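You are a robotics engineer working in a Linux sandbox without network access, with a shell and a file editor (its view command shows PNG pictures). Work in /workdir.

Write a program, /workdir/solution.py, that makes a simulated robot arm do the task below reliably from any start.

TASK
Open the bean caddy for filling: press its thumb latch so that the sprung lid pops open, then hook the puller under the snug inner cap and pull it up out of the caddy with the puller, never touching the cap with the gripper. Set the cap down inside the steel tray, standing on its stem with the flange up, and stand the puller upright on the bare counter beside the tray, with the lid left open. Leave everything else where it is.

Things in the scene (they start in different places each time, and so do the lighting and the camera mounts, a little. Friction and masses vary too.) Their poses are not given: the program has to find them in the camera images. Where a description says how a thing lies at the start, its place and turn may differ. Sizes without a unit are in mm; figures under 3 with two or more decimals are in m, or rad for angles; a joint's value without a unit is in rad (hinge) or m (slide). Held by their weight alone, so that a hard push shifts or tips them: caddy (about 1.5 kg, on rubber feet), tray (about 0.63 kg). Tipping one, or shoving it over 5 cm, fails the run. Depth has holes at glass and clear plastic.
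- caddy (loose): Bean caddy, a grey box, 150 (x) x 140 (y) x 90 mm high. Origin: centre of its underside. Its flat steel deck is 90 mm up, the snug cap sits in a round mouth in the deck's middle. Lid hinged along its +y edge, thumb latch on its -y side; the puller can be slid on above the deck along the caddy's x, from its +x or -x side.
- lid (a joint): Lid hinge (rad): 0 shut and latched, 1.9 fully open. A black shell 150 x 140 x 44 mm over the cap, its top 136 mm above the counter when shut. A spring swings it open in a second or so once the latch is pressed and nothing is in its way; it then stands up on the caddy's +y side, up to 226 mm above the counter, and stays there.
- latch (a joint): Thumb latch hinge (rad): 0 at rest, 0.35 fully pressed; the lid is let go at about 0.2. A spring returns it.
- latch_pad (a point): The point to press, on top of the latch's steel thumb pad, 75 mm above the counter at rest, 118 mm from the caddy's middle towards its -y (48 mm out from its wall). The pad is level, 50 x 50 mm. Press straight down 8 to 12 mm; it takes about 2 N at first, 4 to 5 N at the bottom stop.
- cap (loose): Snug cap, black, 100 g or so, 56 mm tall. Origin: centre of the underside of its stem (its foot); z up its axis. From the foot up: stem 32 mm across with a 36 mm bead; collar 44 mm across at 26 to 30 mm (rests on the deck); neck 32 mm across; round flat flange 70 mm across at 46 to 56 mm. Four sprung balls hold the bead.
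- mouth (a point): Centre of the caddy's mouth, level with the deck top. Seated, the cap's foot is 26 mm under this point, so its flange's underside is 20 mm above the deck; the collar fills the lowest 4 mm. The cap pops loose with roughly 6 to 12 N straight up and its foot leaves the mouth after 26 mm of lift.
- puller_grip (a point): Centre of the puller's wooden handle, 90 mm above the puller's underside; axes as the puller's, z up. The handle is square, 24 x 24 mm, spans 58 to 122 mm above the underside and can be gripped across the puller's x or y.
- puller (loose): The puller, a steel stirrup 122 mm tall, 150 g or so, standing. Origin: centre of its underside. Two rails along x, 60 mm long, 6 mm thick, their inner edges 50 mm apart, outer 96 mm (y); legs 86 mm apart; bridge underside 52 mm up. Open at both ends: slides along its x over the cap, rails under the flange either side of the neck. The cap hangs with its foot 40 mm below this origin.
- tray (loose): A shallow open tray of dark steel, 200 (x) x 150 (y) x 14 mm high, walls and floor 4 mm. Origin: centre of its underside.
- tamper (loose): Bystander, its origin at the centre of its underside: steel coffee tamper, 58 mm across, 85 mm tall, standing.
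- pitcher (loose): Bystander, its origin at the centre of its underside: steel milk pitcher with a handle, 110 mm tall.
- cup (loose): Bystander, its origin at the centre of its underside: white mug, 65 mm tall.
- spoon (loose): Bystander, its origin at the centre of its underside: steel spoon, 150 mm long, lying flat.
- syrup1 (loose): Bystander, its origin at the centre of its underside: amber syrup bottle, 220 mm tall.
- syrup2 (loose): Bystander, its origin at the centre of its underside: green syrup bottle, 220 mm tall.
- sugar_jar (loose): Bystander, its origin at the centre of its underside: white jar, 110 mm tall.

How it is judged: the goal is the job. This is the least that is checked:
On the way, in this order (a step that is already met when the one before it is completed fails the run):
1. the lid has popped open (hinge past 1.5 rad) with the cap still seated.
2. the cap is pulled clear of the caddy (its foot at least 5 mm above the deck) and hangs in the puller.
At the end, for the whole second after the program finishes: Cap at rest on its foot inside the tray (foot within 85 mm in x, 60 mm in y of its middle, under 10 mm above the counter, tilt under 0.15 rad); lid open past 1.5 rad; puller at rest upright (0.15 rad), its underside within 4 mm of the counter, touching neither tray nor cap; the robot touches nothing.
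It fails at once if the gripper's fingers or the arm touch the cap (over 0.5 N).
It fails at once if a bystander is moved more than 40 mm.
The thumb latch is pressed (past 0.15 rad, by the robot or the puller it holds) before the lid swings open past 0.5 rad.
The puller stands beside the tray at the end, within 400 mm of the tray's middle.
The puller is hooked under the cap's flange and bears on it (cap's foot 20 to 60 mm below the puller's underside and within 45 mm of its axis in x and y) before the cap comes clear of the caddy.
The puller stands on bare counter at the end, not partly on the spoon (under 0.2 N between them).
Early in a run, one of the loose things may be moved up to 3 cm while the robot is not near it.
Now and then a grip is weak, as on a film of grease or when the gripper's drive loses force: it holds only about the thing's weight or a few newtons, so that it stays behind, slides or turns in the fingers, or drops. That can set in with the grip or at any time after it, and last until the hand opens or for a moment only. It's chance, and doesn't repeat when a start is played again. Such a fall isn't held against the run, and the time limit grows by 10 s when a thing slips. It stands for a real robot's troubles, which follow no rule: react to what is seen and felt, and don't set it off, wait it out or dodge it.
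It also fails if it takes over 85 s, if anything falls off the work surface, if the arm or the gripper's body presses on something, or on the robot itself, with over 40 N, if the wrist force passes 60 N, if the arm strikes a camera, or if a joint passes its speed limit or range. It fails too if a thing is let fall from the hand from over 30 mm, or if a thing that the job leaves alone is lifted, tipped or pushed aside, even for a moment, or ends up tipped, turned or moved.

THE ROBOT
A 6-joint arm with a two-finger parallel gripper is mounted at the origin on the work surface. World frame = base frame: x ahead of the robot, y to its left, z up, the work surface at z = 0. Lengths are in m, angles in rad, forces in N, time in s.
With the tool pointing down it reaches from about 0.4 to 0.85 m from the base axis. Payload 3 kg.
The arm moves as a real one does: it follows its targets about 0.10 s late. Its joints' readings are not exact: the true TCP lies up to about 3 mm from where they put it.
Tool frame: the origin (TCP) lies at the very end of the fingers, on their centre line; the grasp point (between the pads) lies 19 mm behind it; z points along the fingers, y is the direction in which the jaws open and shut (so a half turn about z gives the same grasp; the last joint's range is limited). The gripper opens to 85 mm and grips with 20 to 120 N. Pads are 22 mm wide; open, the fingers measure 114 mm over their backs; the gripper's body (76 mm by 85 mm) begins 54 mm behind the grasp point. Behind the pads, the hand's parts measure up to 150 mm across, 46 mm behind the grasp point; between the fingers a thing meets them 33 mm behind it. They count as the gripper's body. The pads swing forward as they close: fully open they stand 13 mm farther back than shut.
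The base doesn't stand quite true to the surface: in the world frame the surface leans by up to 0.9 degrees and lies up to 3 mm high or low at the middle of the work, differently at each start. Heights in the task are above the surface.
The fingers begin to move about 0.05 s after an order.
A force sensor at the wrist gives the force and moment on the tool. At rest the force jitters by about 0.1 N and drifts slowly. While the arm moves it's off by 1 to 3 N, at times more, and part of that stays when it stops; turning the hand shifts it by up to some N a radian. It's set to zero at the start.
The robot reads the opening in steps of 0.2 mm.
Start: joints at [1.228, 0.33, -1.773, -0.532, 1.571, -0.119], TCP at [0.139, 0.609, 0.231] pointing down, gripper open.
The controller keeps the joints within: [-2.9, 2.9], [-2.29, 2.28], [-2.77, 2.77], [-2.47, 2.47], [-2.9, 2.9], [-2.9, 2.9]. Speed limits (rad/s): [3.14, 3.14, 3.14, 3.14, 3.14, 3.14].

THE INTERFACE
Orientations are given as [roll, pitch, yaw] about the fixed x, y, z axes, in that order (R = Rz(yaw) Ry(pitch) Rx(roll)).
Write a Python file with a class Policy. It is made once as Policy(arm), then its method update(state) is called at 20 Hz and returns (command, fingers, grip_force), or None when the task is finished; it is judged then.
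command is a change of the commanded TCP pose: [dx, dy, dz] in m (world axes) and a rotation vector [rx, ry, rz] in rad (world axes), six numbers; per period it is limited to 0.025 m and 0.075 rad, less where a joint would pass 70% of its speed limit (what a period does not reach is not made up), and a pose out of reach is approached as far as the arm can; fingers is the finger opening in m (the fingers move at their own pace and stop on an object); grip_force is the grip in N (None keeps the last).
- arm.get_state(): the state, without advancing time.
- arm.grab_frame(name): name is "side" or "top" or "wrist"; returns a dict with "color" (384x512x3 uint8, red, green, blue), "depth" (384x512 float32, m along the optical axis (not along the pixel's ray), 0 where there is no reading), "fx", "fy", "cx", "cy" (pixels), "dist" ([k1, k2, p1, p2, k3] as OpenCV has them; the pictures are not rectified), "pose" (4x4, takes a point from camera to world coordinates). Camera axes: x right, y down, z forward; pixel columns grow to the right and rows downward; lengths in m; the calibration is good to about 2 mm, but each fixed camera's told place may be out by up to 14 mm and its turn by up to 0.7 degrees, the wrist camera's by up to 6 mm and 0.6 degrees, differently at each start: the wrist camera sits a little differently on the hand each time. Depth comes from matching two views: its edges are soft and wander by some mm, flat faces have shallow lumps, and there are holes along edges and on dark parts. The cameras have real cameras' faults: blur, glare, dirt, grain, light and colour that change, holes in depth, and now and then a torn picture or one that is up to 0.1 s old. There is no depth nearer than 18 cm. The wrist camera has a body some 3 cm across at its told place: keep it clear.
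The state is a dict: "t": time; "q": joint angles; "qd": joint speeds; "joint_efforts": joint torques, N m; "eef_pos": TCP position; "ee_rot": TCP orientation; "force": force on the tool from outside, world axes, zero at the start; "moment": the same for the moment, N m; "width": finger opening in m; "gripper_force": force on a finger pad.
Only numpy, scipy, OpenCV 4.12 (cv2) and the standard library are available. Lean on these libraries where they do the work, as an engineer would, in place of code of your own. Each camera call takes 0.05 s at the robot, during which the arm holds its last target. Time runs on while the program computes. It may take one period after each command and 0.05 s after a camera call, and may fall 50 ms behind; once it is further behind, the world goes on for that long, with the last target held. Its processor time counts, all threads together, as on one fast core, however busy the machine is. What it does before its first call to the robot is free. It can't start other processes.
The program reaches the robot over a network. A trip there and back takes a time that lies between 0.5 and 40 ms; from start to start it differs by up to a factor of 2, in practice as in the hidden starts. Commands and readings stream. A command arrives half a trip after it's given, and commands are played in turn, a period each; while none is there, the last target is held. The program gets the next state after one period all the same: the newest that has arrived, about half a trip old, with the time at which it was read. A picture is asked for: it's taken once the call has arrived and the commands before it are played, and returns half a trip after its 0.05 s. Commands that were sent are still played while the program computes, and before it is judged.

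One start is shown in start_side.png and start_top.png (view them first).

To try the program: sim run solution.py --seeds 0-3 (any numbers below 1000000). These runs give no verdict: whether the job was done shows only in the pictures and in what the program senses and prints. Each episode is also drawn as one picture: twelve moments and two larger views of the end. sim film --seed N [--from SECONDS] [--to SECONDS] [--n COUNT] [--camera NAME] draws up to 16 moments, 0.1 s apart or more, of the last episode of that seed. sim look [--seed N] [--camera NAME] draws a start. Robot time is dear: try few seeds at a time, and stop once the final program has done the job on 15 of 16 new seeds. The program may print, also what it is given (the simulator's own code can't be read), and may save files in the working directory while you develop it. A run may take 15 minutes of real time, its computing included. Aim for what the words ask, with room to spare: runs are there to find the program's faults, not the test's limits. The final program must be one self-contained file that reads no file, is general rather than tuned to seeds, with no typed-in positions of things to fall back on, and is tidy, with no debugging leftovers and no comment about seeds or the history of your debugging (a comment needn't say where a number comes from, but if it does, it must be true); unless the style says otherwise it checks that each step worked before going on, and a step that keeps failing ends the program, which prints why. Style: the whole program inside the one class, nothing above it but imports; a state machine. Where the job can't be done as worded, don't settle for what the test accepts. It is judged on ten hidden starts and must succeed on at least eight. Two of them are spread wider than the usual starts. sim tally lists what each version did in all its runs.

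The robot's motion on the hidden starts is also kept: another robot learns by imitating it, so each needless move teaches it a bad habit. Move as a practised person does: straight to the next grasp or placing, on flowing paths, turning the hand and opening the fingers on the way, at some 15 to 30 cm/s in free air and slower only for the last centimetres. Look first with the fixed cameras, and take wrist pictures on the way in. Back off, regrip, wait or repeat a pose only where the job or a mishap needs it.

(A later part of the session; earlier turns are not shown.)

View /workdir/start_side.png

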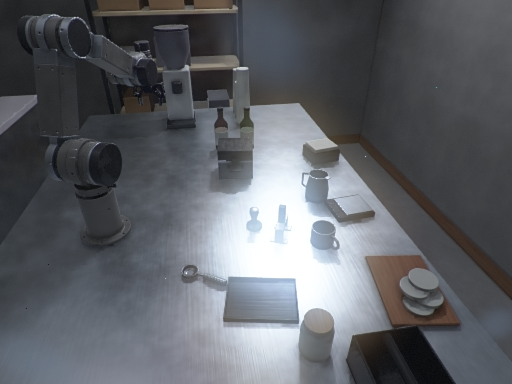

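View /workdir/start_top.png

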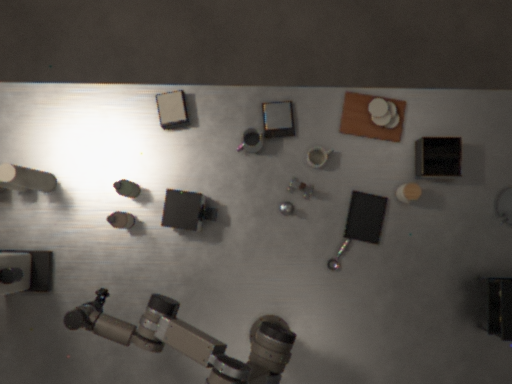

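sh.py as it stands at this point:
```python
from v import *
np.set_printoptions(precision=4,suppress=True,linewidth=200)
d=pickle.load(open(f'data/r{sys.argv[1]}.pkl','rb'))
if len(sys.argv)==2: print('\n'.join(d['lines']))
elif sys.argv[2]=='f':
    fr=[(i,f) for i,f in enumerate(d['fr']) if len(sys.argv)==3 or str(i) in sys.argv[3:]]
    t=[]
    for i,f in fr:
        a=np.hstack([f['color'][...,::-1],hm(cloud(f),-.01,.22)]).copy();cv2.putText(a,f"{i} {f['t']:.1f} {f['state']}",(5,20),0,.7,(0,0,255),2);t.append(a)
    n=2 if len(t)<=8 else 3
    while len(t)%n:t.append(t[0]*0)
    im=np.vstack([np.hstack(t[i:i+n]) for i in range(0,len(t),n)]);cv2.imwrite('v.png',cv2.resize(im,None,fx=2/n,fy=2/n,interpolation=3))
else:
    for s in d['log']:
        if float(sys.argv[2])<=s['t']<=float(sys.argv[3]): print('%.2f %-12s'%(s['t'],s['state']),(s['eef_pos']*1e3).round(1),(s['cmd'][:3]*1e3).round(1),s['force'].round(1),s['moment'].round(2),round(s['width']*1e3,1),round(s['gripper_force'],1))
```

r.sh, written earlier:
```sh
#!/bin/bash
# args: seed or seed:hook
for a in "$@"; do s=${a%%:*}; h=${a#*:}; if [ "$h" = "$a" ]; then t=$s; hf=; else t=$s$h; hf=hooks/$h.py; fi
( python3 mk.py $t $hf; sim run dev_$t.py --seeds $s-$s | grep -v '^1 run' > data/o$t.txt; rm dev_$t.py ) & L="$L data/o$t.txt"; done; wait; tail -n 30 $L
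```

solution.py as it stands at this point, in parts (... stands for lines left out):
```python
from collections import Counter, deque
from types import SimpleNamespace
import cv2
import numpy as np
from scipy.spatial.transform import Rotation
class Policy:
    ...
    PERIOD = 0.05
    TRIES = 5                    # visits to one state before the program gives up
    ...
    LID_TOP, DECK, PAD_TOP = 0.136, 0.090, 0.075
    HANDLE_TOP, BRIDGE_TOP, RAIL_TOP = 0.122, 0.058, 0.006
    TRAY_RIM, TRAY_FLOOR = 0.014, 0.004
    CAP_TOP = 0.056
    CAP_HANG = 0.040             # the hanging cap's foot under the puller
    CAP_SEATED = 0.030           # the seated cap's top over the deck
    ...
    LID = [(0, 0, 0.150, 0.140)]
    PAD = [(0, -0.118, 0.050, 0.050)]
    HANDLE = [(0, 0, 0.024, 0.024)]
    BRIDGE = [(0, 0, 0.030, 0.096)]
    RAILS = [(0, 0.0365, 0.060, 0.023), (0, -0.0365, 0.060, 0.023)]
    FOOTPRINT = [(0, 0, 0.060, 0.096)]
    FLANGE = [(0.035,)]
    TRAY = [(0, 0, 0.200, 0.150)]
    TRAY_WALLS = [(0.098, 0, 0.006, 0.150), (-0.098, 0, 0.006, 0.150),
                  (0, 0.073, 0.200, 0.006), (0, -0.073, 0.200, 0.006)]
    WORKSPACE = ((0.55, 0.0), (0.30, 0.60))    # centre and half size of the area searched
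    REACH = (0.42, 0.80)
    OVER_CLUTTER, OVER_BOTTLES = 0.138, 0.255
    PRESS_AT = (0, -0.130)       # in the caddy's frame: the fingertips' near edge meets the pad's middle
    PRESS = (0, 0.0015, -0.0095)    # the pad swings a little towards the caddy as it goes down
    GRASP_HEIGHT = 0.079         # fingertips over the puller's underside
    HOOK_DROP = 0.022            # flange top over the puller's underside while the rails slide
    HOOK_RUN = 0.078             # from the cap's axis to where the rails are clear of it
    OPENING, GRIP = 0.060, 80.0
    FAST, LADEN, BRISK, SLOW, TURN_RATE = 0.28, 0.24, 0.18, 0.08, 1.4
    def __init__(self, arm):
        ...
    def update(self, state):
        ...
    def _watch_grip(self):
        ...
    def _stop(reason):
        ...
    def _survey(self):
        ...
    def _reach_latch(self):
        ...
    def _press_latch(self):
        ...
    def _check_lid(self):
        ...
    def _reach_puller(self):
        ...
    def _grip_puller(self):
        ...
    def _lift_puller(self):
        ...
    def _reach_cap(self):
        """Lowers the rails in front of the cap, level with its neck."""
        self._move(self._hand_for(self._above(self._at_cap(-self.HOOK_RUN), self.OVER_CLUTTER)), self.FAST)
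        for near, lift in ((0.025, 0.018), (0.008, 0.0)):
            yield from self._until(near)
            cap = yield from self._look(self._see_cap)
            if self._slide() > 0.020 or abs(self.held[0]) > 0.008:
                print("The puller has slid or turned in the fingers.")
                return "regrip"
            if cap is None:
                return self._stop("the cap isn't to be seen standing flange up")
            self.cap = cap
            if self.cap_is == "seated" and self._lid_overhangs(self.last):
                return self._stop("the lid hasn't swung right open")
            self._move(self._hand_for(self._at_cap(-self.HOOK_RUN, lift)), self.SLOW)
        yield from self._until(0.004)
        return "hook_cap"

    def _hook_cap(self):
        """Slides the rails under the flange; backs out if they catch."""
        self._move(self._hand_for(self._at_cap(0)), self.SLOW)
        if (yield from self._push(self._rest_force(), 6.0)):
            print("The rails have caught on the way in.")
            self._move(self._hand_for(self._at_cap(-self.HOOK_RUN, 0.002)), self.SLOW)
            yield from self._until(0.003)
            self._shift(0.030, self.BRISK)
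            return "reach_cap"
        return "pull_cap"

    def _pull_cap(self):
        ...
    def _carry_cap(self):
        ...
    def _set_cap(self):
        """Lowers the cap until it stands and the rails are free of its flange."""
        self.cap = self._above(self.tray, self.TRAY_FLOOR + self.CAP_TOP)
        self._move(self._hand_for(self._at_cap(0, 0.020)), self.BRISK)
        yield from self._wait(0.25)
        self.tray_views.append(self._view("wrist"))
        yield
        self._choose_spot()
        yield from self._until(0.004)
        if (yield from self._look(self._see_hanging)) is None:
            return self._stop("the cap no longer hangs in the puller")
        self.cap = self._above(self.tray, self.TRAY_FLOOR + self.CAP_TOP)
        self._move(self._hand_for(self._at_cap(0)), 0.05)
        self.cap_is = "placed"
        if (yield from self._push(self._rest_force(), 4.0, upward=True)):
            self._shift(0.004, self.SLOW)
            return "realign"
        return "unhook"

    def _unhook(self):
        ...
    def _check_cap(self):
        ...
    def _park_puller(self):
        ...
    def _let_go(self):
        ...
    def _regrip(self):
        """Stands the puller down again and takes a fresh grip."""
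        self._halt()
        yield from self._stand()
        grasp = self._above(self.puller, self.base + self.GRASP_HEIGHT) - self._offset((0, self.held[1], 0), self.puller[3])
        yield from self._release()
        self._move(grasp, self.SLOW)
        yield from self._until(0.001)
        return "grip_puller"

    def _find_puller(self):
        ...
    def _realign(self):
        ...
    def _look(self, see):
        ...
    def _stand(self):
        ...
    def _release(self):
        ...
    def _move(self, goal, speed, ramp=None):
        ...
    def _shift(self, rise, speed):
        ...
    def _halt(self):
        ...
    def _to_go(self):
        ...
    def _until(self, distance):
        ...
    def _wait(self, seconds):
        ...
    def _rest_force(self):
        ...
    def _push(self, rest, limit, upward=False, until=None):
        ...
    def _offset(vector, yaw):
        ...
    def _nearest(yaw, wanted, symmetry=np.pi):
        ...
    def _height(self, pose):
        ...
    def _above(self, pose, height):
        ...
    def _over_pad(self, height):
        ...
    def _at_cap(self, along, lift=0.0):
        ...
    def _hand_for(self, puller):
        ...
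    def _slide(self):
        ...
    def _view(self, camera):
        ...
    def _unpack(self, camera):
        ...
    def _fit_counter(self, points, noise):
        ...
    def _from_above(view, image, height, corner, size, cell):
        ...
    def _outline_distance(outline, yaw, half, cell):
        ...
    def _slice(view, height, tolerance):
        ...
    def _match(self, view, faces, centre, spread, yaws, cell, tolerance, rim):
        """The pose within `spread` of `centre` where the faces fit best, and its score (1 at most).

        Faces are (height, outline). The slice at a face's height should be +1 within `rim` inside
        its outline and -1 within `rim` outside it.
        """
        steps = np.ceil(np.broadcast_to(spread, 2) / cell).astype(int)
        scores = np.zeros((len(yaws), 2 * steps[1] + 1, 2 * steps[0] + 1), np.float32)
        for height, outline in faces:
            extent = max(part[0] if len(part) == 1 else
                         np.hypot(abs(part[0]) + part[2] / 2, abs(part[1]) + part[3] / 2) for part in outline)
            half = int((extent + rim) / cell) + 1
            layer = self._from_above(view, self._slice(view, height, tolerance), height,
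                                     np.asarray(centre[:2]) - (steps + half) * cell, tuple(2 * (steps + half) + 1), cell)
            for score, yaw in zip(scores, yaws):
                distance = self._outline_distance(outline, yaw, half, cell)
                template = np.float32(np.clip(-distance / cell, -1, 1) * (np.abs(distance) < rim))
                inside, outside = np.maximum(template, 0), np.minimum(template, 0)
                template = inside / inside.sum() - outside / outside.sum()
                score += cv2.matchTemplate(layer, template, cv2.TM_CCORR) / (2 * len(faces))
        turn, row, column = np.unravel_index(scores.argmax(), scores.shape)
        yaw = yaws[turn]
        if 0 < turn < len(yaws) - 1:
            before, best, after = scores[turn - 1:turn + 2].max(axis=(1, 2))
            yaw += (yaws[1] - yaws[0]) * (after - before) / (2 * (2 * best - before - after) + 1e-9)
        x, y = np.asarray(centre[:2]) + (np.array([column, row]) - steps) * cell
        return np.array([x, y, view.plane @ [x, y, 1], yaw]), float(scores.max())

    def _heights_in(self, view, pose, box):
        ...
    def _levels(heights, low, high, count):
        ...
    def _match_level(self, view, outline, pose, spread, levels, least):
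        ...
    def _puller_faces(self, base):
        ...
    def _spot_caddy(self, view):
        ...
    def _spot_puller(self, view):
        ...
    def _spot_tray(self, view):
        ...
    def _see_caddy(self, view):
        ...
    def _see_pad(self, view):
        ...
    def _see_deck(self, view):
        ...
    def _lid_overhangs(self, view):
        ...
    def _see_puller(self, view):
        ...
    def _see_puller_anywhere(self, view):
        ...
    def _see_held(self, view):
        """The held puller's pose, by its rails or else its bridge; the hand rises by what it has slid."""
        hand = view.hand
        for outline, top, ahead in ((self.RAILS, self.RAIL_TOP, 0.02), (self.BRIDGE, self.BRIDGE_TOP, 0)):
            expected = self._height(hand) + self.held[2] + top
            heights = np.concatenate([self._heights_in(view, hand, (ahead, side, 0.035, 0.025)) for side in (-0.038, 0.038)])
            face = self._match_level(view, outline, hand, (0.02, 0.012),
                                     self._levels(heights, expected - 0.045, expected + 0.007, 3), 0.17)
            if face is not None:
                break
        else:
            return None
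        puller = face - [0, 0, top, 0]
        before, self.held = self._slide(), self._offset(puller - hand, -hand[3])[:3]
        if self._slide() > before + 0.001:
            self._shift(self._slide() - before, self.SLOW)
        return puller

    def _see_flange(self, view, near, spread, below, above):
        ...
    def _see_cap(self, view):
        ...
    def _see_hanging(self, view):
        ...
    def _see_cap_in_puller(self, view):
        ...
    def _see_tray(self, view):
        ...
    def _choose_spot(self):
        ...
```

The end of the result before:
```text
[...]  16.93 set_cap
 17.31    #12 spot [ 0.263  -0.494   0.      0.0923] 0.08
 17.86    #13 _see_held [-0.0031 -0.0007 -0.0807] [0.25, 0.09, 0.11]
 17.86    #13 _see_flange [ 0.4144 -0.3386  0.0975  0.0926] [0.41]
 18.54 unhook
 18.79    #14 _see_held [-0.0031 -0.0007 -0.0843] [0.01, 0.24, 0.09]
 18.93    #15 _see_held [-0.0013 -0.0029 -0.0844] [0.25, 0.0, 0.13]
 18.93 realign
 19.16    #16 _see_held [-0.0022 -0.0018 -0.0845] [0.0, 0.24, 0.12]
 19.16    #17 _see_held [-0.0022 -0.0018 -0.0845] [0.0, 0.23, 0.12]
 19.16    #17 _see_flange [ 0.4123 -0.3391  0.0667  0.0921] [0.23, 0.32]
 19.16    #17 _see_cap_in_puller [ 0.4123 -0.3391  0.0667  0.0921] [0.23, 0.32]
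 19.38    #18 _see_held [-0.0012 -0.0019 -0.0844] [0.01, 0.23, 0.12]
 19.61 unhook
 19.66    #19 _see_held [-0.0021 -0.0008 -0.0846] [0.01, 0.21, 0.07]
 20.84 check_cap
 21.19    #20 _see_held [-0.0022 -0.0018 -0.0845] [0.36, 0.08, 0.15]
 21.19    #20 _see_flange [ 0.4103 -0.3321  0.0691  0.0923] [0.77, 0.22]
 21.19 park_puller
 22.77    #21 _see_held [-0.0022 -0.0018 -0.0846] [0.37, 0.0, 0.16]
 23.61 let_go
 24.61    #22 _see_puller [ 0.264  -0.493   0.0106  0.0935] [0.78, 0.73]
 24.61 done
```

```bash
cd /workdir; python3 sh.py 25unhook f 14 15 16 17 19 20 24 25; python3 sh.py 25unhook 18.4 21 | awk 'NR%2'
```

View /workdir/v.png

```text
18.41 unhook       [ 417.9 -319.9  121.4] [ 403.7 -325.5  123.4] [-0.2 -0.3 -0.9] [-0.   -0.03 -0.01] 23.1 80.3
18.60 unhook       [ 404.9 -324.7  123.2] [ 396.2 -327.5  124.7] [-0.7 -0.7 -1. ] [-0.09 -0.01 -0.02] 24.5 1.2
18.80 unhook       [ 400.  -326.4  124.1] [ 388.7 -329.5  128.9] [0.8 0.1 0. ] [ 0.01 -0.08  0.  ] 24.5 0.0
19.00 regrip       [ 390.7 -330.4  130.7] [ 389.7 -329.3  128.9] [-0.7  0.1 -1.3] [-0.06  0.05 -0.01] 20.4 80.4
19.19 regrip       [ 389.3 -329.8  130.1] [ 393.2 -328.6  128.9] [-0.4  0.1 -0.9] [-0.05  0.04 -0.02] 20.4 80.4
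19.38 regrip       [ 388.9 -329.1  129.3] [ 395.9 -328.4  128.7] [-0.8  0.3 -0.8] [-0.03  0.07 -0.01] 20.4 80.5
19.57 regrip       [ 393.2 -329.1  130.5] [ 396.7 -329.   128.2] [-1.1  0.  -0.7] [-0.07  0.13  0.01] 20.4 80.5
19.68 regrip       [ 395.1 -328.9  129.9] [ 396.7 -329.   127.3] [-1.   0.3 -0.6] [-0.04  0.12 -0.01] 20.4 80.5
19.77 regrip       [ 396.  -328.8  128.6] [ 396.7 -329.   126.3] [-0.9  0.4 -0.4] [-0.08  0.14  0.01] 20.4 80.5
19.88 regrip       [ 395.9 -328.2  126.8] [ 396.7 -329.   125.4] [-1.   0.6 -0.5] [-0.07  0.14 -0.02] 20.4 80.5
19.98 regrip       [ 396.  -328.   125.6] [ 396.7 -329.   124.5] [-1.   0.4 -0.5] [-0.02  0.13  0.  ] 20.4 80.6
20.07 regrip       [ 396.7 -328.7  125.5] [ 396.7 -329.   123.5] [-0.5  0.3 -0. ] [-0.05  0.14  0.02] 20.4 80.6
20.18 regrip       [ 397.2 -329.2  125.2] [ 396.7 -329.   123.1] [-1.2  0.3  1.6] [-0.04  0.18 -0.01] 20.4 80.8
20.27 regrip       [ 397.8 -329.8  125.1] [ 396.7 -329.   123.8] [ 0.  -0.3  0.1] [-0.06  0.04  0.01] 21.0 63.2
20.38 regrip       [ 397.7 -329.7  124.7] [ 396.7 -329.   124.2] [-0.4  0.3  0.1] [-0.   -0.01 -0.01] 34.9 0.0
20.48 regrip       [ 397.7 -329.7  124.7] [ 396.4 -329.1  121.7] [-0.1  0.2  0.3] [-0.01  0.    0.01] 49.8 0.0
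20.57 regrip       [ 397.7 -329.7  124.7] [ 395.5 -329.5  114.5] [-0.1  0.3  0.1] [-0.02 -0.03  0.  ] 60.0 0.0
20.68 regrip       [ 397.9 -329.8  122.3] [ 394.5 -329.8  106.8] [-0.2  0.1  0.8] [-0.01  0.   -0.01] 60.0 0.0
20.77 regrip       [ 397.2 -329.1  114.8] [ 393.4 -330.1   99. ] [-0.2  0.5 -0.3] [-0.01 -0.01  0.  ] 60.0 0.0
20.88 regrip       [ 396.6 -328.4  106.7] [ 392.5 -330.4   91.8] [-0.6  0.   0.3] [-0.01 -0.01  0.  ] 60.0 0.0
20.98 grip_puller  [ 396.2 -328.    99. ] [ 392.2 -330.5   89.3] [-0.4  0.4  0.1] [-0.01 -0.01  0.  ] 60.0 0.0
```

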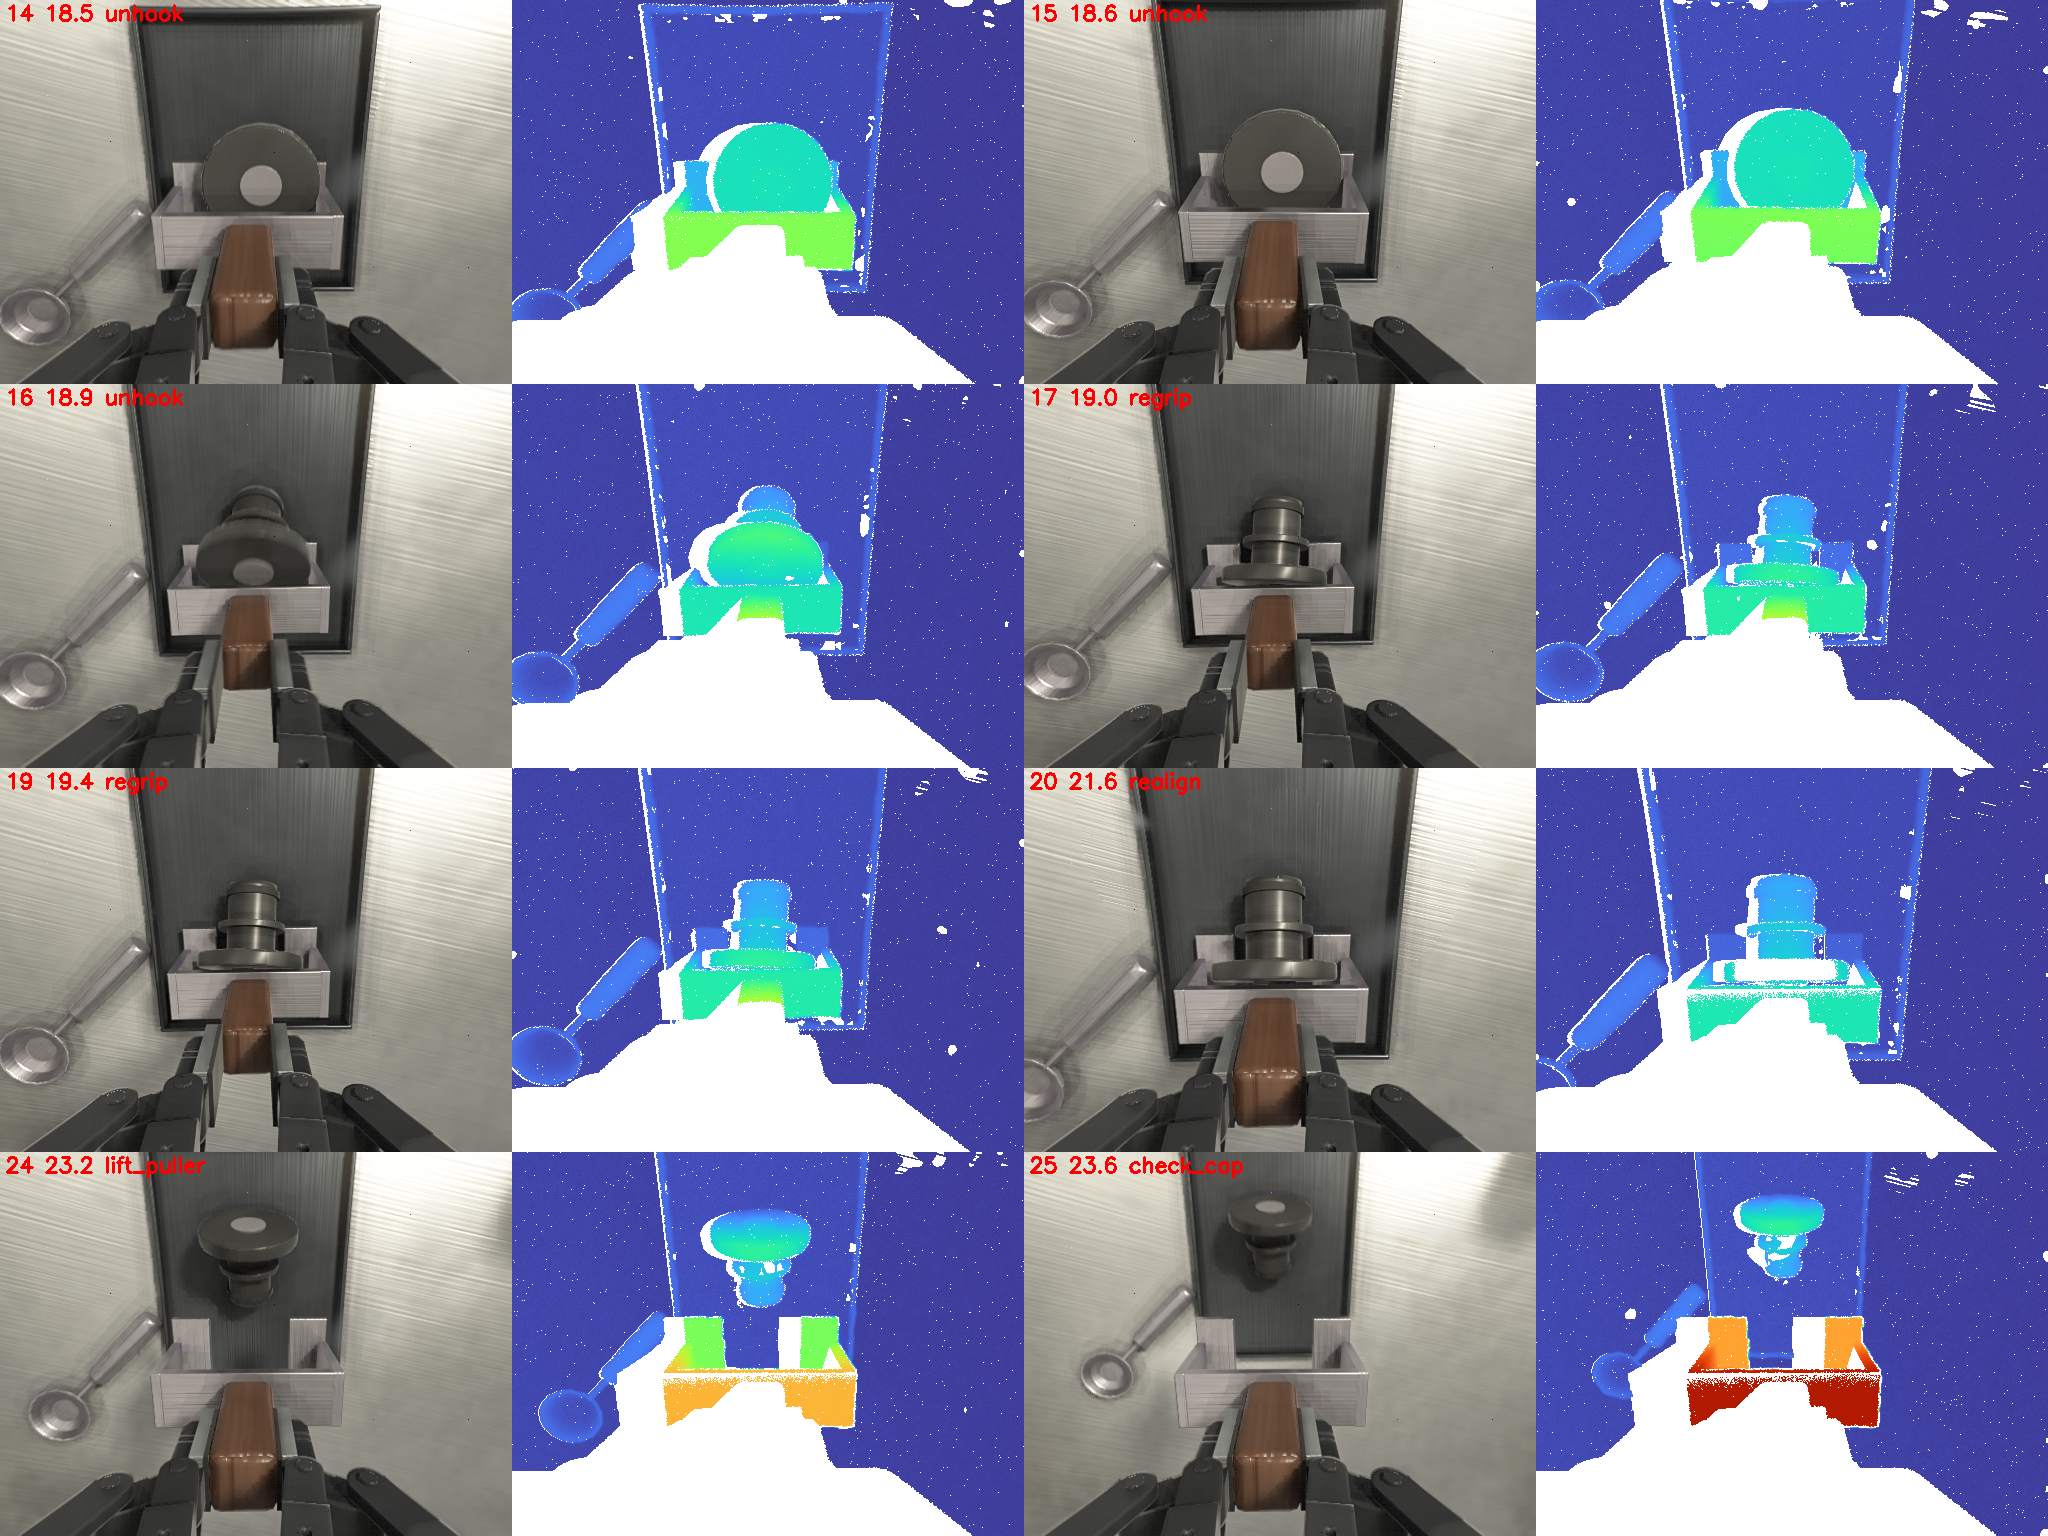

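```bash
cd /workdir; python3 - <<'E'
import pickle,glob,numpy as np
np.set_printoptions(precision=2,suppress=True)
L=[l for f in glob.glob('data/r*.pkl') for l in pickle.load(open(f,'rb'))['log']]
q=np.array([l['q'] for l in L]);p=np.array([l['eef_pos'] for l in L]);r=np.hypot(p[:,0],p[:,1])
print(q.min(0),q.max(0))
for lo in(.39,.42,.45,.5,.6,.7):
    m=(r>lo)&(r<lo+.02)
    if m.any(): print(lo,q[m].min(0)[1:4],q[m].max(0)[1:4],p[m,2].min(),p[m,2].max())
print(r.min(),r.max())
E
awk 'length>120{print FILENAME": "FNR": "length}' solution.py; sed -n 50,125p solution.py; sim tally
```

```text
[-1.21 -0.28 -2.58 -1.36  1.57 -1.78] [ 1.23  0.82 -1.41 -0.29  1.57  2.2 ]
0.42 [-0.28 -2.58 -1.36] [ 0.37 -2.28 -0.46] 0.08000335596691507 0.26203314684062545
0.45 [-0.17 -2.45 -1.29] [ 0.41 -2.21 -0.48] 0.07648410022269024 0.2580575703987288
0.5 [-0.05 -2.34 -1.27] [ 0.51 -2.04 -0.46] 0.06372645004092925 0.270701287978376
0.6 [ 0.22 -2.01 -1.06] [ 0.63 -1.67 -0.33] 0.06637235858435929 0.29776026768441455
0.7 [ 0.49 -1.61 -0.75] [ 0.73 -1.41 -0.36] 0.10623121860543655 0.2543161076459672
0.41537931419068724 0.7330605876378933
solution.py: 394: 124
solution.py: 645: 121
solution.py: 780: 125
    HOOK_RUN = 0.078             # from the cap's axis to where the rails are clear of it
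    OPENING, GRIP = 0.060, 80.0
    FAST, LADEN, BRISK, SLOW, TURN_RATE = 0.28, 0.24, 0.18, 0.08, 1.4

    def __init__(self, arm):
        self.arm = arm
        self.states = {name: getattr(self, "_" + name) for name in (
            "survey", "reach_latch", "press_latch", "check_lid", "reach_puller", "grip_puller",
            "lift_puller", "reach_cap", "hook_cap", "pull_cap", "carry_cap", "set_cap", "unhook",
            "check_cap", "park_puller", "let_go", "regrip", "find_puller", "realign")}
        self.state, self.steps = "survey", None
        self.visits = Counter()

        self.now = self.command = self.goal = None
        self.strokes = []
        self.fingers = 0.085
        self.forces = deque(maxlen=7)

        self.lenses = {}
        self.mount = None            # the hand's pose in the wrist camera's frame
        self.last = None             # the newest wrist view
        self.counter = np.zeros(3)   # z = a x + b y + c, as the wrist camera sees it
        self.tray_views = []

        self.caddy = self.puller = self.tray = self.cap = self.spot = None
        self.cap_is = "seated"       # then "out", then "placed"
        self.base = 0.0              # the standing puller's underside over the counter
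        self.park_height = self.OVER_CLUTTER
        self.held = None             # the puller's origin from the TCP while gripped; z is up
        self.felt_width = 0.0
        self.look_again = 0

    def update(self, state):
        self.now = state
        self.forces.append(state["force"])
        if self.command is None:
            self.command = np.r_[state["eef_pos"], state["ee_rot"][2]]
            self.goal = self.command.copy()
        if self.held is not None:
            self._watch_grip()
        while True:
            if self.steps is None:
                self.visits[self.state] += 1
                if self.visits[self.state] > self.TRIES:
                    self.state = self._stop(f"the step '{self.state}' keeps failing")
                if self.state not in self.states:
                    return None
                self.steps = self.states[self.state]()
            try:
                next(self.steps)
                break
            except StopIteration as result:
                self.state, self.steps = result.value, None
        step = sum((stroke.popleft() for stroke in self.strokes), np.zeros(4))
        self.strokes = [stroke for stroke in self.strokes if stroke]
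        self.command = self.command + step
        return np.r_[step[:3], 0, 0, step[3]], self.fingers, self.GRIP

    def _watch_grip(self):
        """A change in the opening means that the handle has slid: looks until it has stopped."""
        width = self.now["width"]
        if width < 0.007:
            print("The puller has slipped out of the fingers.")
            self.held = None
            self._halt()
            self.state, self.steps = "find_puller", None
            return
        self.look_again -= 1
        felt = abs(width - self.felt_width) > 0.0003
        if felt or self.look_again == 0:
            self.felt_width, before = width, self._slide()
            puller = self._see_held(self._view("wrist"))
            if felt or self._slide() > before + 0.001:
                self.look_again = 4
            if puller is not None and self._slide() > 0.015 and self._height(puller) < 0.014 and self.state != "regrip":
                print("The puller has slid down onto the counter or the tray.")
versions 1-7: 17 runs
version 8, dev_23lift.py: 1 runs, on seeds 23; peak wrist force 10 N, highest fall 2 mm, largest shift of a thing to be left alone 0 mm
version 9, dev_20carry.py: 1 runs, on seeds 20; peak wrist force 12 N, highest fall 120 mm, largest shift of a thing to be left alone 0 mm
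version 10, dev_22pull.py: 1 runs, on seeds 22; peak wrist force 10 N, highest fall 4 mm, largest shift of a thing to be left alone 0 mm
version 11, dev_21transit.py: 1 runs, on seeds 21; peak wrist force 12 N, highest fall 97 mm, largest shift of a thing to be left alone 0 mm
version 12, dev_26park.py: 1 runs, on seeds 26; peak wrist force 13 N, highest fall 64 mm, largest shift of a thing to be left alone 0 mm
version 13, dev_25unhook.py: 1 runs, on seeds 25; peak wrist force 9 N, highest fall 101 mm, largest shift of a thing to be left alone 0 mm
version 14, dev_20carry.py: 1 runs, on seeds 20; peak wrist force 12 N, highest fall 135 mm, largest shift of a thing to be left alone 0 mm
version 15, dev_24set.py: 1 runs, on seeds 24; peak wrist force 11 N, highest fall 52 mm, largest shift of a thing to be left alone 0 mm
version 16, dev_28carryb.py: 1 runs, on seeds 28; peak wrist force 11 N, highest fall 2 mm, largest shift of a thing to be left alone 0 mm
version 17, dev_27hook.py: 1 runs, on seeds 27; peak wrist force 12 N, highest fall 2 mm, largest shift of a thing to be left alone 0 mm
version 18, dev_29unhookb.py: 1 runs, on seeds 29; peak wrist force 12 N, highest fall 2 mm, largest shift of a thing to be left alone 0 mm
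version 19, dev_25unhook.py: 1 runs, on seeds 25; peak wrist force 9 N, highest fall 11 mm, largest shift of a thing to be left alone 0 mm
The program as it stands hasn't run.
```

```bash
cd /workdir; python3 - <<'E'
s=open('solution.py').read()
def rep(a,b):
    global s
    assert s.count(a)==1,a
    s=s.replace(a,b)
rep('''            if self.cap_is == "seated" and self._lid_overhangs(self.last):
                return self._stop("the lid hasn't swung right open")
            self._move(self._hand_for(self._at_cap(-self.HOOK_RUN, lift)), self.SLOW)
''','''            self._move(self._hand_for(self._at_cap(-self.HOOK_RUN, lift)), self.SLOW)
        if self.cap_is == "seated" and self._lid_overhangs(self.last):
            return self._stop("the lid hasn't swung right open")
''')
rep('''        grasp = self._above(self.puller, self.base + self.GRASP_HEIGHT) - self._offset((0, self.held[1], 0), self.puller[3])
''','''        grasp = self._above(self.puller, self.base + self.GRASP_HEIGHT)
        grasp -= self._offset((0, self.held[1], 0), self.puller[3])
''')
rep('''            layer = self._from_above(view, self._slice(view, height, tolerance), height,
                                     np.asarray(centre[:2]) - (steps + half) * cell, tuple(2 * (steps + half) + 1), cell)
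''','''            grid = np.asarray(centre[:2]) - (steps + half) * cell, tuple(2 * (steps + half) + 1), cell
            layer = self._from_above(view, self._slice(view, height, tolerance), height, *grid)
''')
rep('''            heights = np.concatenate([self._heights_in(view, hand, (ahead, side, 0.035, 0.025)) for side in (-0.038, 0.038)])
''','''            heights = np.concatenate([self._heights_in(view, hand, (ahead, side, 0.035, 0.025))
                                      for side in (-0.038, 0.038)])
''')
open('solution.py','w').write(s)
E
cat > hooks/a.py <<'E'
s.PRESS=(0,0,-0.002) if s.visits['check_lid']==0 else Base.PRESS
if s.state=='unhook': s.spot=None
E
cat > hooks/b.py <<'E'
if not hasattr(s,'k'): s.k=1;s.caddy=s.puller=s.tray=None
if s.state=='reach_cap' and s.visits['reach_cap']==1: s.HOOK_DROP=0.013
if s.visits['reach_cap']>1: s.HOOK_DROP=Base.HOOK_DROP
E
./r.sh 30:a 31:b; python3 sh.py 30a | grep -v '#'; python3 sh.py 31b | grep -v _see_held | head -48
```

```text
==> data/o30a.txt <==
seed 30: ran (32.42 s)
  peaks (forces smoothed over 0.04 s; joint_speed as a share of its limit): {'wrist_N': 13.15, 'joint_speed': 0.28}
  printed:
    The lid hasn't opened.
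    Done: the lid is open, the cap stands in the tray and the puller beside it.
seed 30 drawn, picture: /workdir/pics/film_31_30.png

==> data/o31b.txt <==
seed 31: ran (25.99 s)
  peaks (forces smoothed over 0.04 s; joint_speed as a share of its limit): {'wrist_N': 11.87, 'joint_speed': 0.33}
  printed:
    Not found yet: caddy, puller, tray
    The rails have caught on the way in.
    Done: the lid is open, the cap stands in the tray and the puller beside it.
seed 31 drawn, picture: /workdir/pics/film_30_31.png
  0.00 survey
  0.22 reach_latch
  4.00 press_latch
  4.85 check_lid
  6.58 reach_latch
  8.02 press_latch
  8.97 check_lid
  9.77 reach_puller
 12.41 grip_puller
 12.76 lift_puller
 13.65 reach_cap
 16.19 hook_cap
 17.44 pull_cap
 18.64 carry_cap
 21.53 set_cap
 23.17 unhook
 24.37 check_cap
 24.72 park_puller
 29.96 let_go
 31.01 done
  0.00    #1 _spot_caddy [ 0.61    0.098   0.0084 -0.0084] [0.92, 0.71]
  0.00    #1 _spot_puller [ 0.458  -0.024   0.0039 -1.2473] [0.67]
  0.00    #1 _spot_tray [ 0.52   -0.21    0.      0.1963] []
  0.00 survey
  0.19    #2 _spot_caddy [ 0.572   0.072   0.0009 -0.012 ] [0.85, 0.5]
  0.19    #2 _spot_puller [ 0.422  -0.04   -0.0011 -1.423 ] [0.62]
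  0.19    #2 _spot_tray [ 0.48   -0.23    0.      0.3927] []
  0.33 reach_latch
  3.17    #3 _see_caddy [ 0.587   0.0945  0.002  -0.0173] [0.45]
  3.86    #4 _see_pad [ 0.587   0.0945  0.0033 -0.0173] [0.66]
  4.59 press_latch
  5.59 check_lid
  6.39    #5 _see_deck True []
  6.39 reach_puller
  7.17    #6 _see_puller [ 0.435  -0.029  -0.0005 -1.2772] [0.76, 0.73]
  7.61    #7 _see_puller [ 0.436  -0.029  -0.0007 -1.2878] [0.78, 0.71]
  8.34 grip_puller
  8.69 lift_puller
  9.57 reach_cap
 10.62    #9 _see_flange [ 0.592   0.0855  0.1221 -0.0173] [0.59]
 10.91    #10 _see_flange [ 0.593   0.0865  0.1222 -0.0173] [0.68, 0.26]
 10.91    #10 _lid_overhangs False []
 11.29 hook_cap
 13.29 reach_cap
 13.44    #11 _see_flange [ 0.601   0.0855  0.1216 -0.0173] [0.38, 0.45]
 13.44    #12 _see_flange [ 0.6     0.0855  0.1234 -0.0173] [0.49, 0.39]
 13.44    #12 _lid_overhangs False []
 13.96 hook_cap
 15.21 pull_cap
 16.01    #13 _see_flange [ 0.5951  0.0848  0.144  -0.0171] [0.37]
 16.39 carry_cap
 17.69    #14 _see_tray [ 0.516  -0.206  -0.0007  0.2909] [0.5]
 17.98 set_cap
 18.36    #15 spot [ 0.501  -0.381   0.      0.2909] 0.08
 18.91    #16 _see_flange [ 0.5133 -0.2103  0.0902  0.2934] [0.34]
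 19.59 unhook
 20.79 check_cap
 21.14    #17 _see_flange [ 0.509  -0.209   0.0597  0.2909] [0.71, 0.2]
 21.14 park_puller
 23.60 let_go
 24.60    #19 _see_puller [ 0.501  -0.382  -0.002   0.2838] [0.76, 0.72]
 24.60 done
```

```bash
cd /workdir; python3 - <<'E'
s=open('solution.py').read()
a='''            self._shift(0.030, self.BRISK)
            return "reach_cap"'''
assert s.count(a)==1
s=s.replace(a,'''            yield from self._wait(0.25)
            return "reach_cap"''')
open('solution.py','w').write(s)
E
grep -n "dbg\|self.sc\b\|seed" solution.py; for i in 0 1 2 3; do sim run solution.py --seeds $((1000+i*2))-$((1001+i*2)) > data/f$i.txt & done; wait; cat data/f[0-3].txt
```

```text
seed 1000: ran (24.21 s)
  peaks (forces smoothed over 0.04 s; joint_speed as a share of its limit): {'wrist_N': 11.58, 'joint_speed': 0.49}
  printed:
    Done: the lid is open, the cap stands in the tray and the puller beside it.
seed 1001: ran (23.82 s)
  peaks (forces smoothed over 0.04 s; joint_speed as a share of its limit): {'wrist_N': 9.12, 'joint_speed': 0.34}
  printed:
    Done: the lid is open, the cap stands in the tray and the puller beside it.
seed 1000 drawn, picture: /workdir/pics/film_39_1000.png
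seed 1001 drawn, picture: /workdir/pics/film_39_1001.png
2 run
seed 1002: ran (24.66 s)
  peaks (forces smoothed over 0.04 s; joint_speed as a share of its limit): {'wrist_N': 9.86, 'joint_speed': 0.56}
  printed:
    Done: the lid is open, the cap stands in the tray and the puller beside it.
seed 1003: ran (23.67 s)
  peaks (forces smoothed over 0.04 s; joint_speed as a share of its limit): {'wrist_N': 10.75, 'joint_speed': 0.35}
  printed:
    Done: the lid is open, the cap stands in the tray and the puller beside it.
seed 1002 drawn, picture: /workdir/pics/film_36_1002.png
seed 1003 drawn, picture: /workdir/pics/film_36_1003.png
2 run
seed 1004: ran (24.17 s)
  peaks (forces smoothed over 0.04 s; joint_speed as a share of its limit): {'wrist_N': 10.68, 'joint_speed': 0.49}
  printed:
    Done: the lid is open, the cap stands in the tray and the puller beside it.
seed 1005: ran (26.27 s)
  peaks (forces smoothed over 0.04 s; joint_speed as a share of its limit): {'wrist_N': 12.23, 'joint_speed': 0.59}
  printed:
    Done: the lid is open, the cap stands in the tray and the puller beside it.
seed 1004 drawn, picture: /workdir/pics/film_33_1004.png
seed 1005 drawn, picture: /workdir/pics/film_33_1005.png
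2 run
seed 1006: ran (24.25 s)
  peaks (forces smoothed over 0.04 s; joint_speed as a share of its limit): {'wrist_N': 9.31, 'joint_speed': 0.35}
  printed:
    Done: the lid is open, the cap stands in the tray and the puller beside it.
seed 1007: ran (24.47 s)
  peaks (forces smoothed over 0.04 s; joint_speed as a share of its limit): {'wrist_N': 13.94, 'joint_speed': 0.55}
  printed:
    Done: the lid is open, the cap stands in the tray and the puller beside it.
seed 1006 drawn, picture: /workdir/pics/film_37_1006.png
seed 1007 drawn, picture: /workdir/pics/film_37_1007.png
2 run
```

```bash
cd /workdir; for i in 4 5 6 7; do sim run solution.py --seeds $((1000+i*2))-$((1001+i*2)) > data/f$i.txt & done; wait; cat data/f[4-7].txt | grep -v drawn; sim tally | tail -3; python3 -c "
import cv2,numpy as np,glob
t=[]
for s in range(1000,1016):
    im=cv2.imread(glob.glob(f'pics/film_*_{s}.png')[0]);a=im[675:,:600];b=im[745:1045,700:1100]
    x=np.hstack([cv2.resize(a,(280,210)),cv2.resize(b,(400,300))[:0].reshape(0,400,3)]) if 0 else np.hstack([cv2.resize(a[:,75:525],(280,280)),cv2.resize(b,(373,280))])
    x=cv2.convertScaleAbs(x,alpha=min(2,130/x.mean()));cv2.putText(x,str(s),(5,40),0,.7,(0,0,255),2);t.append(x)
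t+=[t[0]*0]*2
cv2.imwrite('v.png',np.vstack([np.hstack(t[i:i+3]) for i in range(0,18,3)]))"
```

View /workdir/v.png

```text
seed 1008: ran (24.88 s)
  peaks (forces smoothed over 0.04 s; joint_speed as a share of its limit): {'wrist_N': 9.96, 'joint_speed': 0.37}
  printed:
    Done: the lid is open, the cap stands in the tray and the puller beside it.
seed 1009: ran (24.87 s)
  peaks (forces smoothed over 0.04 s; joint_speed as a share of its limit): {'wrist_N': 10.54, 'joint_speed': 0.28}
  printed:
    Done: the lid is open, the cap stands in the tray and the puller beside it.
2 run
seed 1010: ran (23.51 s)
  peaks (forces smoothed over 0.04 s; joint_speed as a share of its limit): {'wrist_N': 11.7, 'joint_speed': 0.5}
  printed:
    Done: the lid is open, the cap stands in the tray and the puller beside it.
seed 1011: ran (25.37 s)
  peaks (forces smoothed over 0.04 s; joint_speed as a share of its limit): {'wrist_N': 9.73, 'joint_speed': 0.29}
  printed:
    Done: the lid is open, the cap stands in the tray and the puller beside it.
2 run
seed 1012: ran (24.6 s)
  peaks (forces smoothed over 0.04 s; joint_speed as a share of its limit): {'wrist_N': 12.85, 'joint_speed': 0.47}
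  printed:
    Not found yet: puller
    Done: the lid is open, the cap stands in the tray and the puller beside it.
seed 1013: ran (24.32 s)
  peaks (forces smoothed over 0.04 s; joint_speed as a share of its limit): {'wrist_N': 11.89, 'joint_speed': 0.49}
  printed:
    Done: the lid is open, the cap stands in the tray and the puller beside it.
2 run
seed 1014: ran (24.57 s, 0.05 s of it while the program computed)
  peaks (forces smoothed over 0.04 s; joint_speed as a share of its limit): {'wrist_N': 10.33, 'joint_speed': 0.43}
  printed:
    Done: the lid is open, the cap stands in the tray and the puller beside it.
seed 1015: ran (24.15 s)
  peaks (forces smoothed over 0.04 s; joint_speed as a share of its limit): {'wrist_N': 11.03, 'joint_speed': 0.32}
  printed:
    Done: the lid is open, the cap stands in the tray and the puller beside it.
2 run
version 20, dev_31b.py: 1 runs, on seeds 31; peak wrist force 12 N, highest fall 2 mm, largest shift of a thing to be left alone 0 mm
version 21, dev_30a.py: 1 runs, on seeds 30; peak wrist force 13 N, highest fall 2 mm, largest shift of a thing to be left alone 0 mm
version 22, solution.py as it stands: 16 runs, on seeds 1000-1015; peak wrist force 14 N, highest fall 2 mm, largest shift of a thing to be left alone 0 mm
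```

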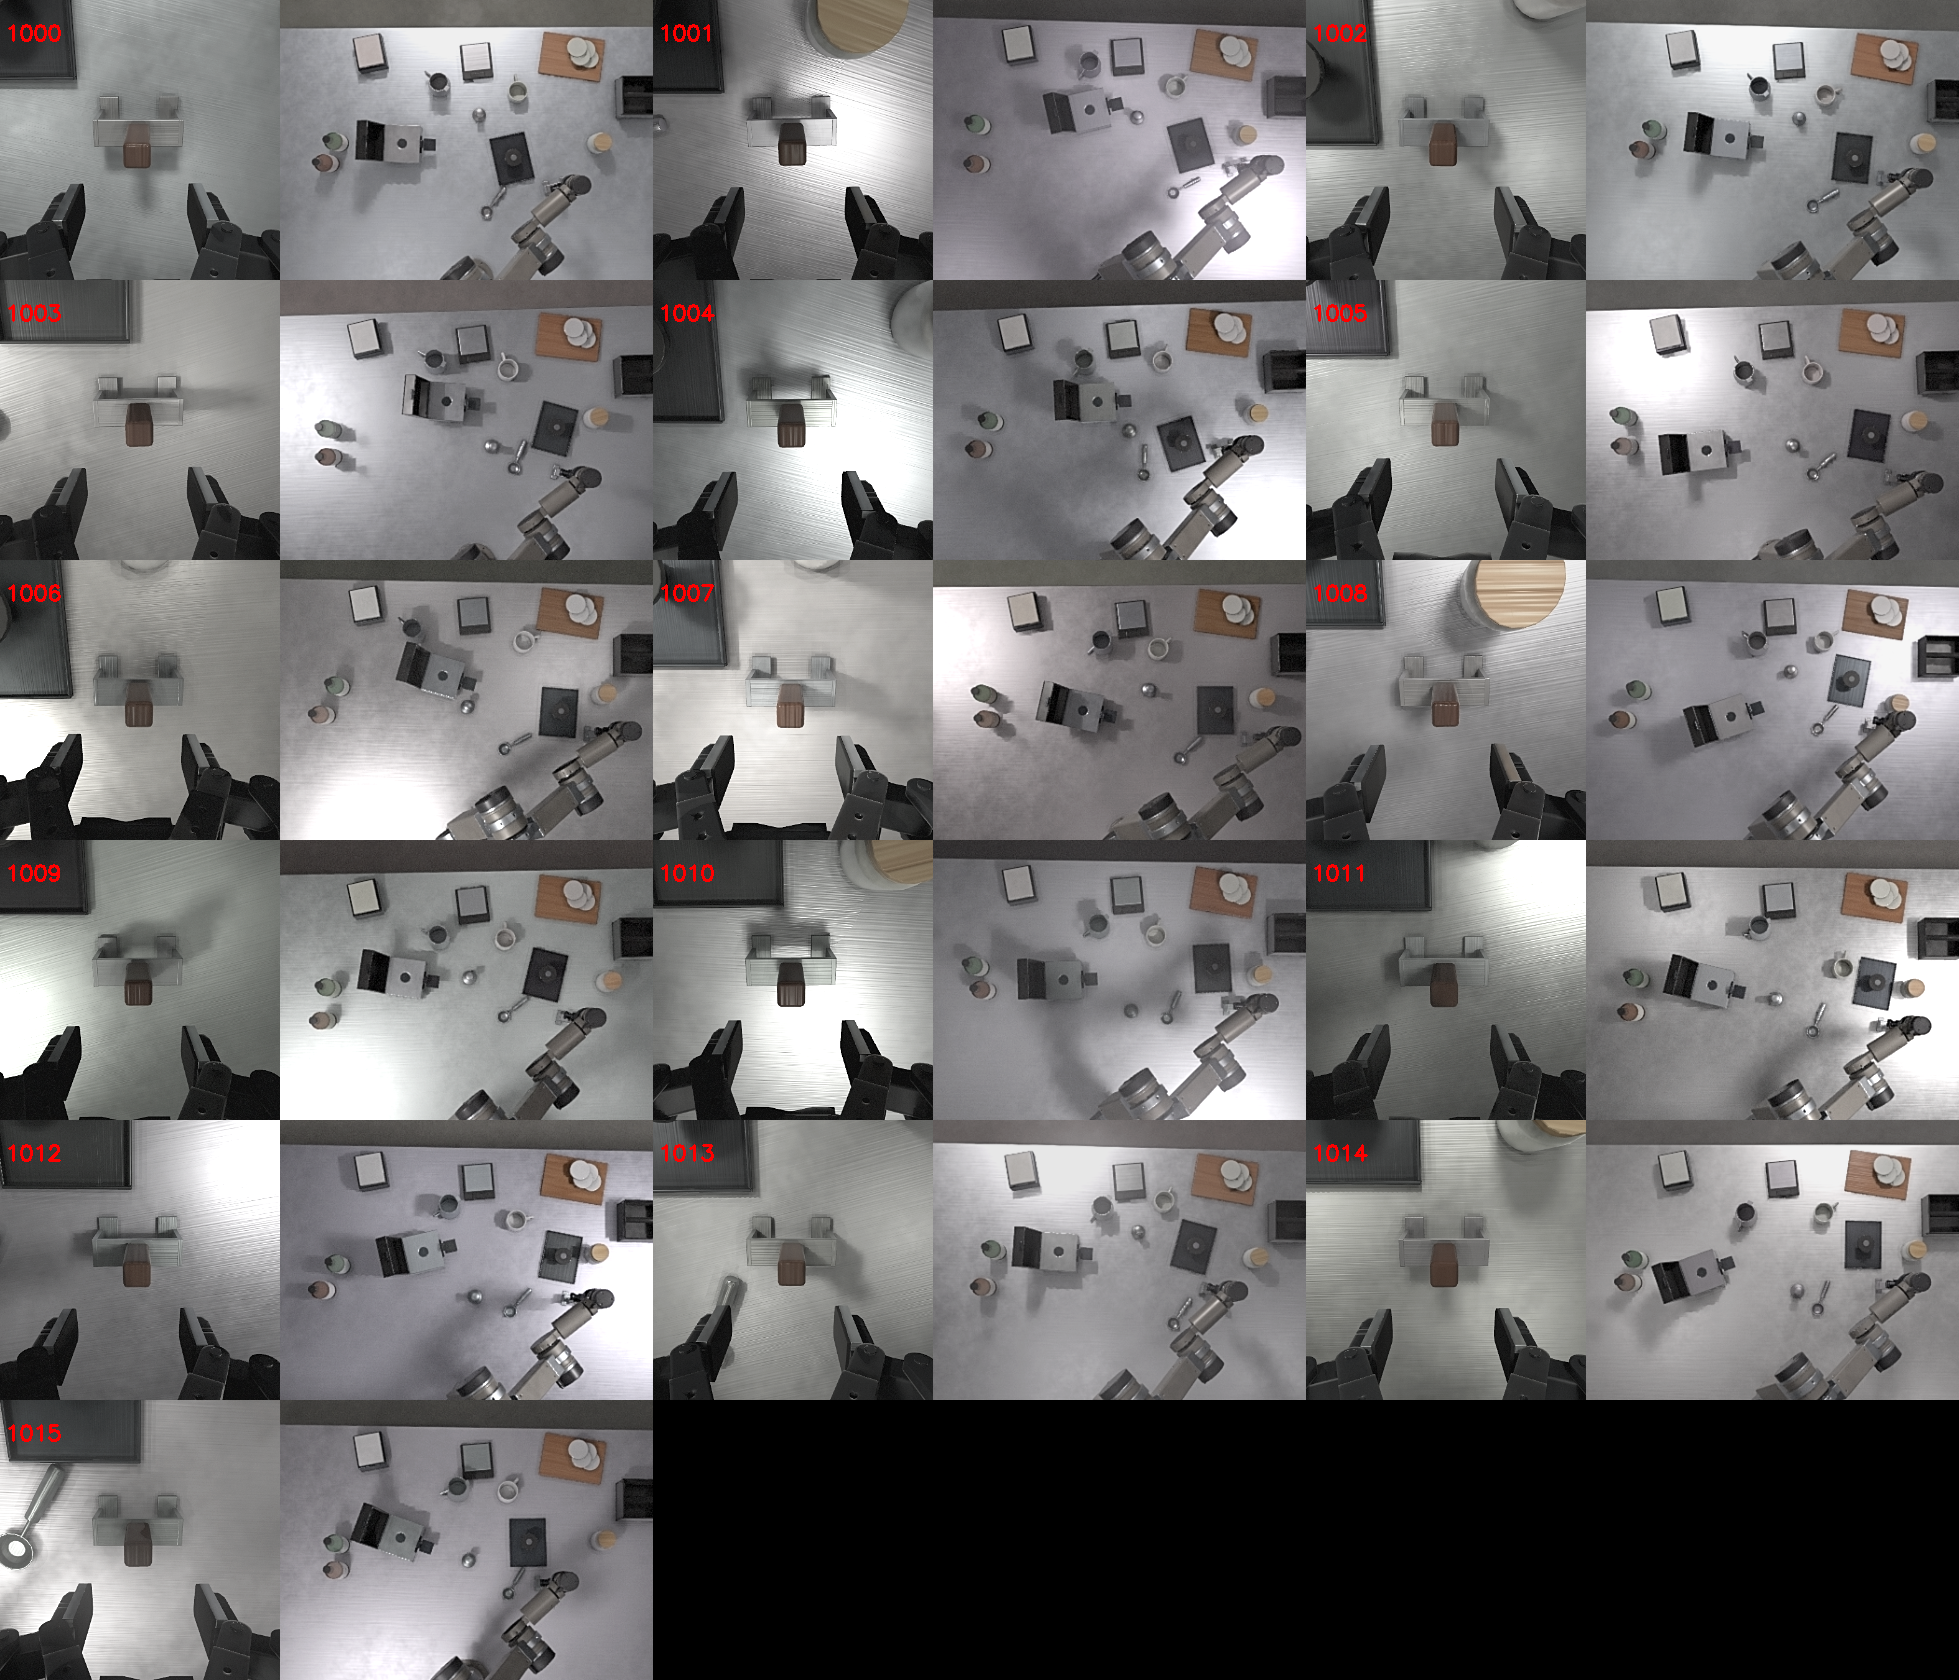

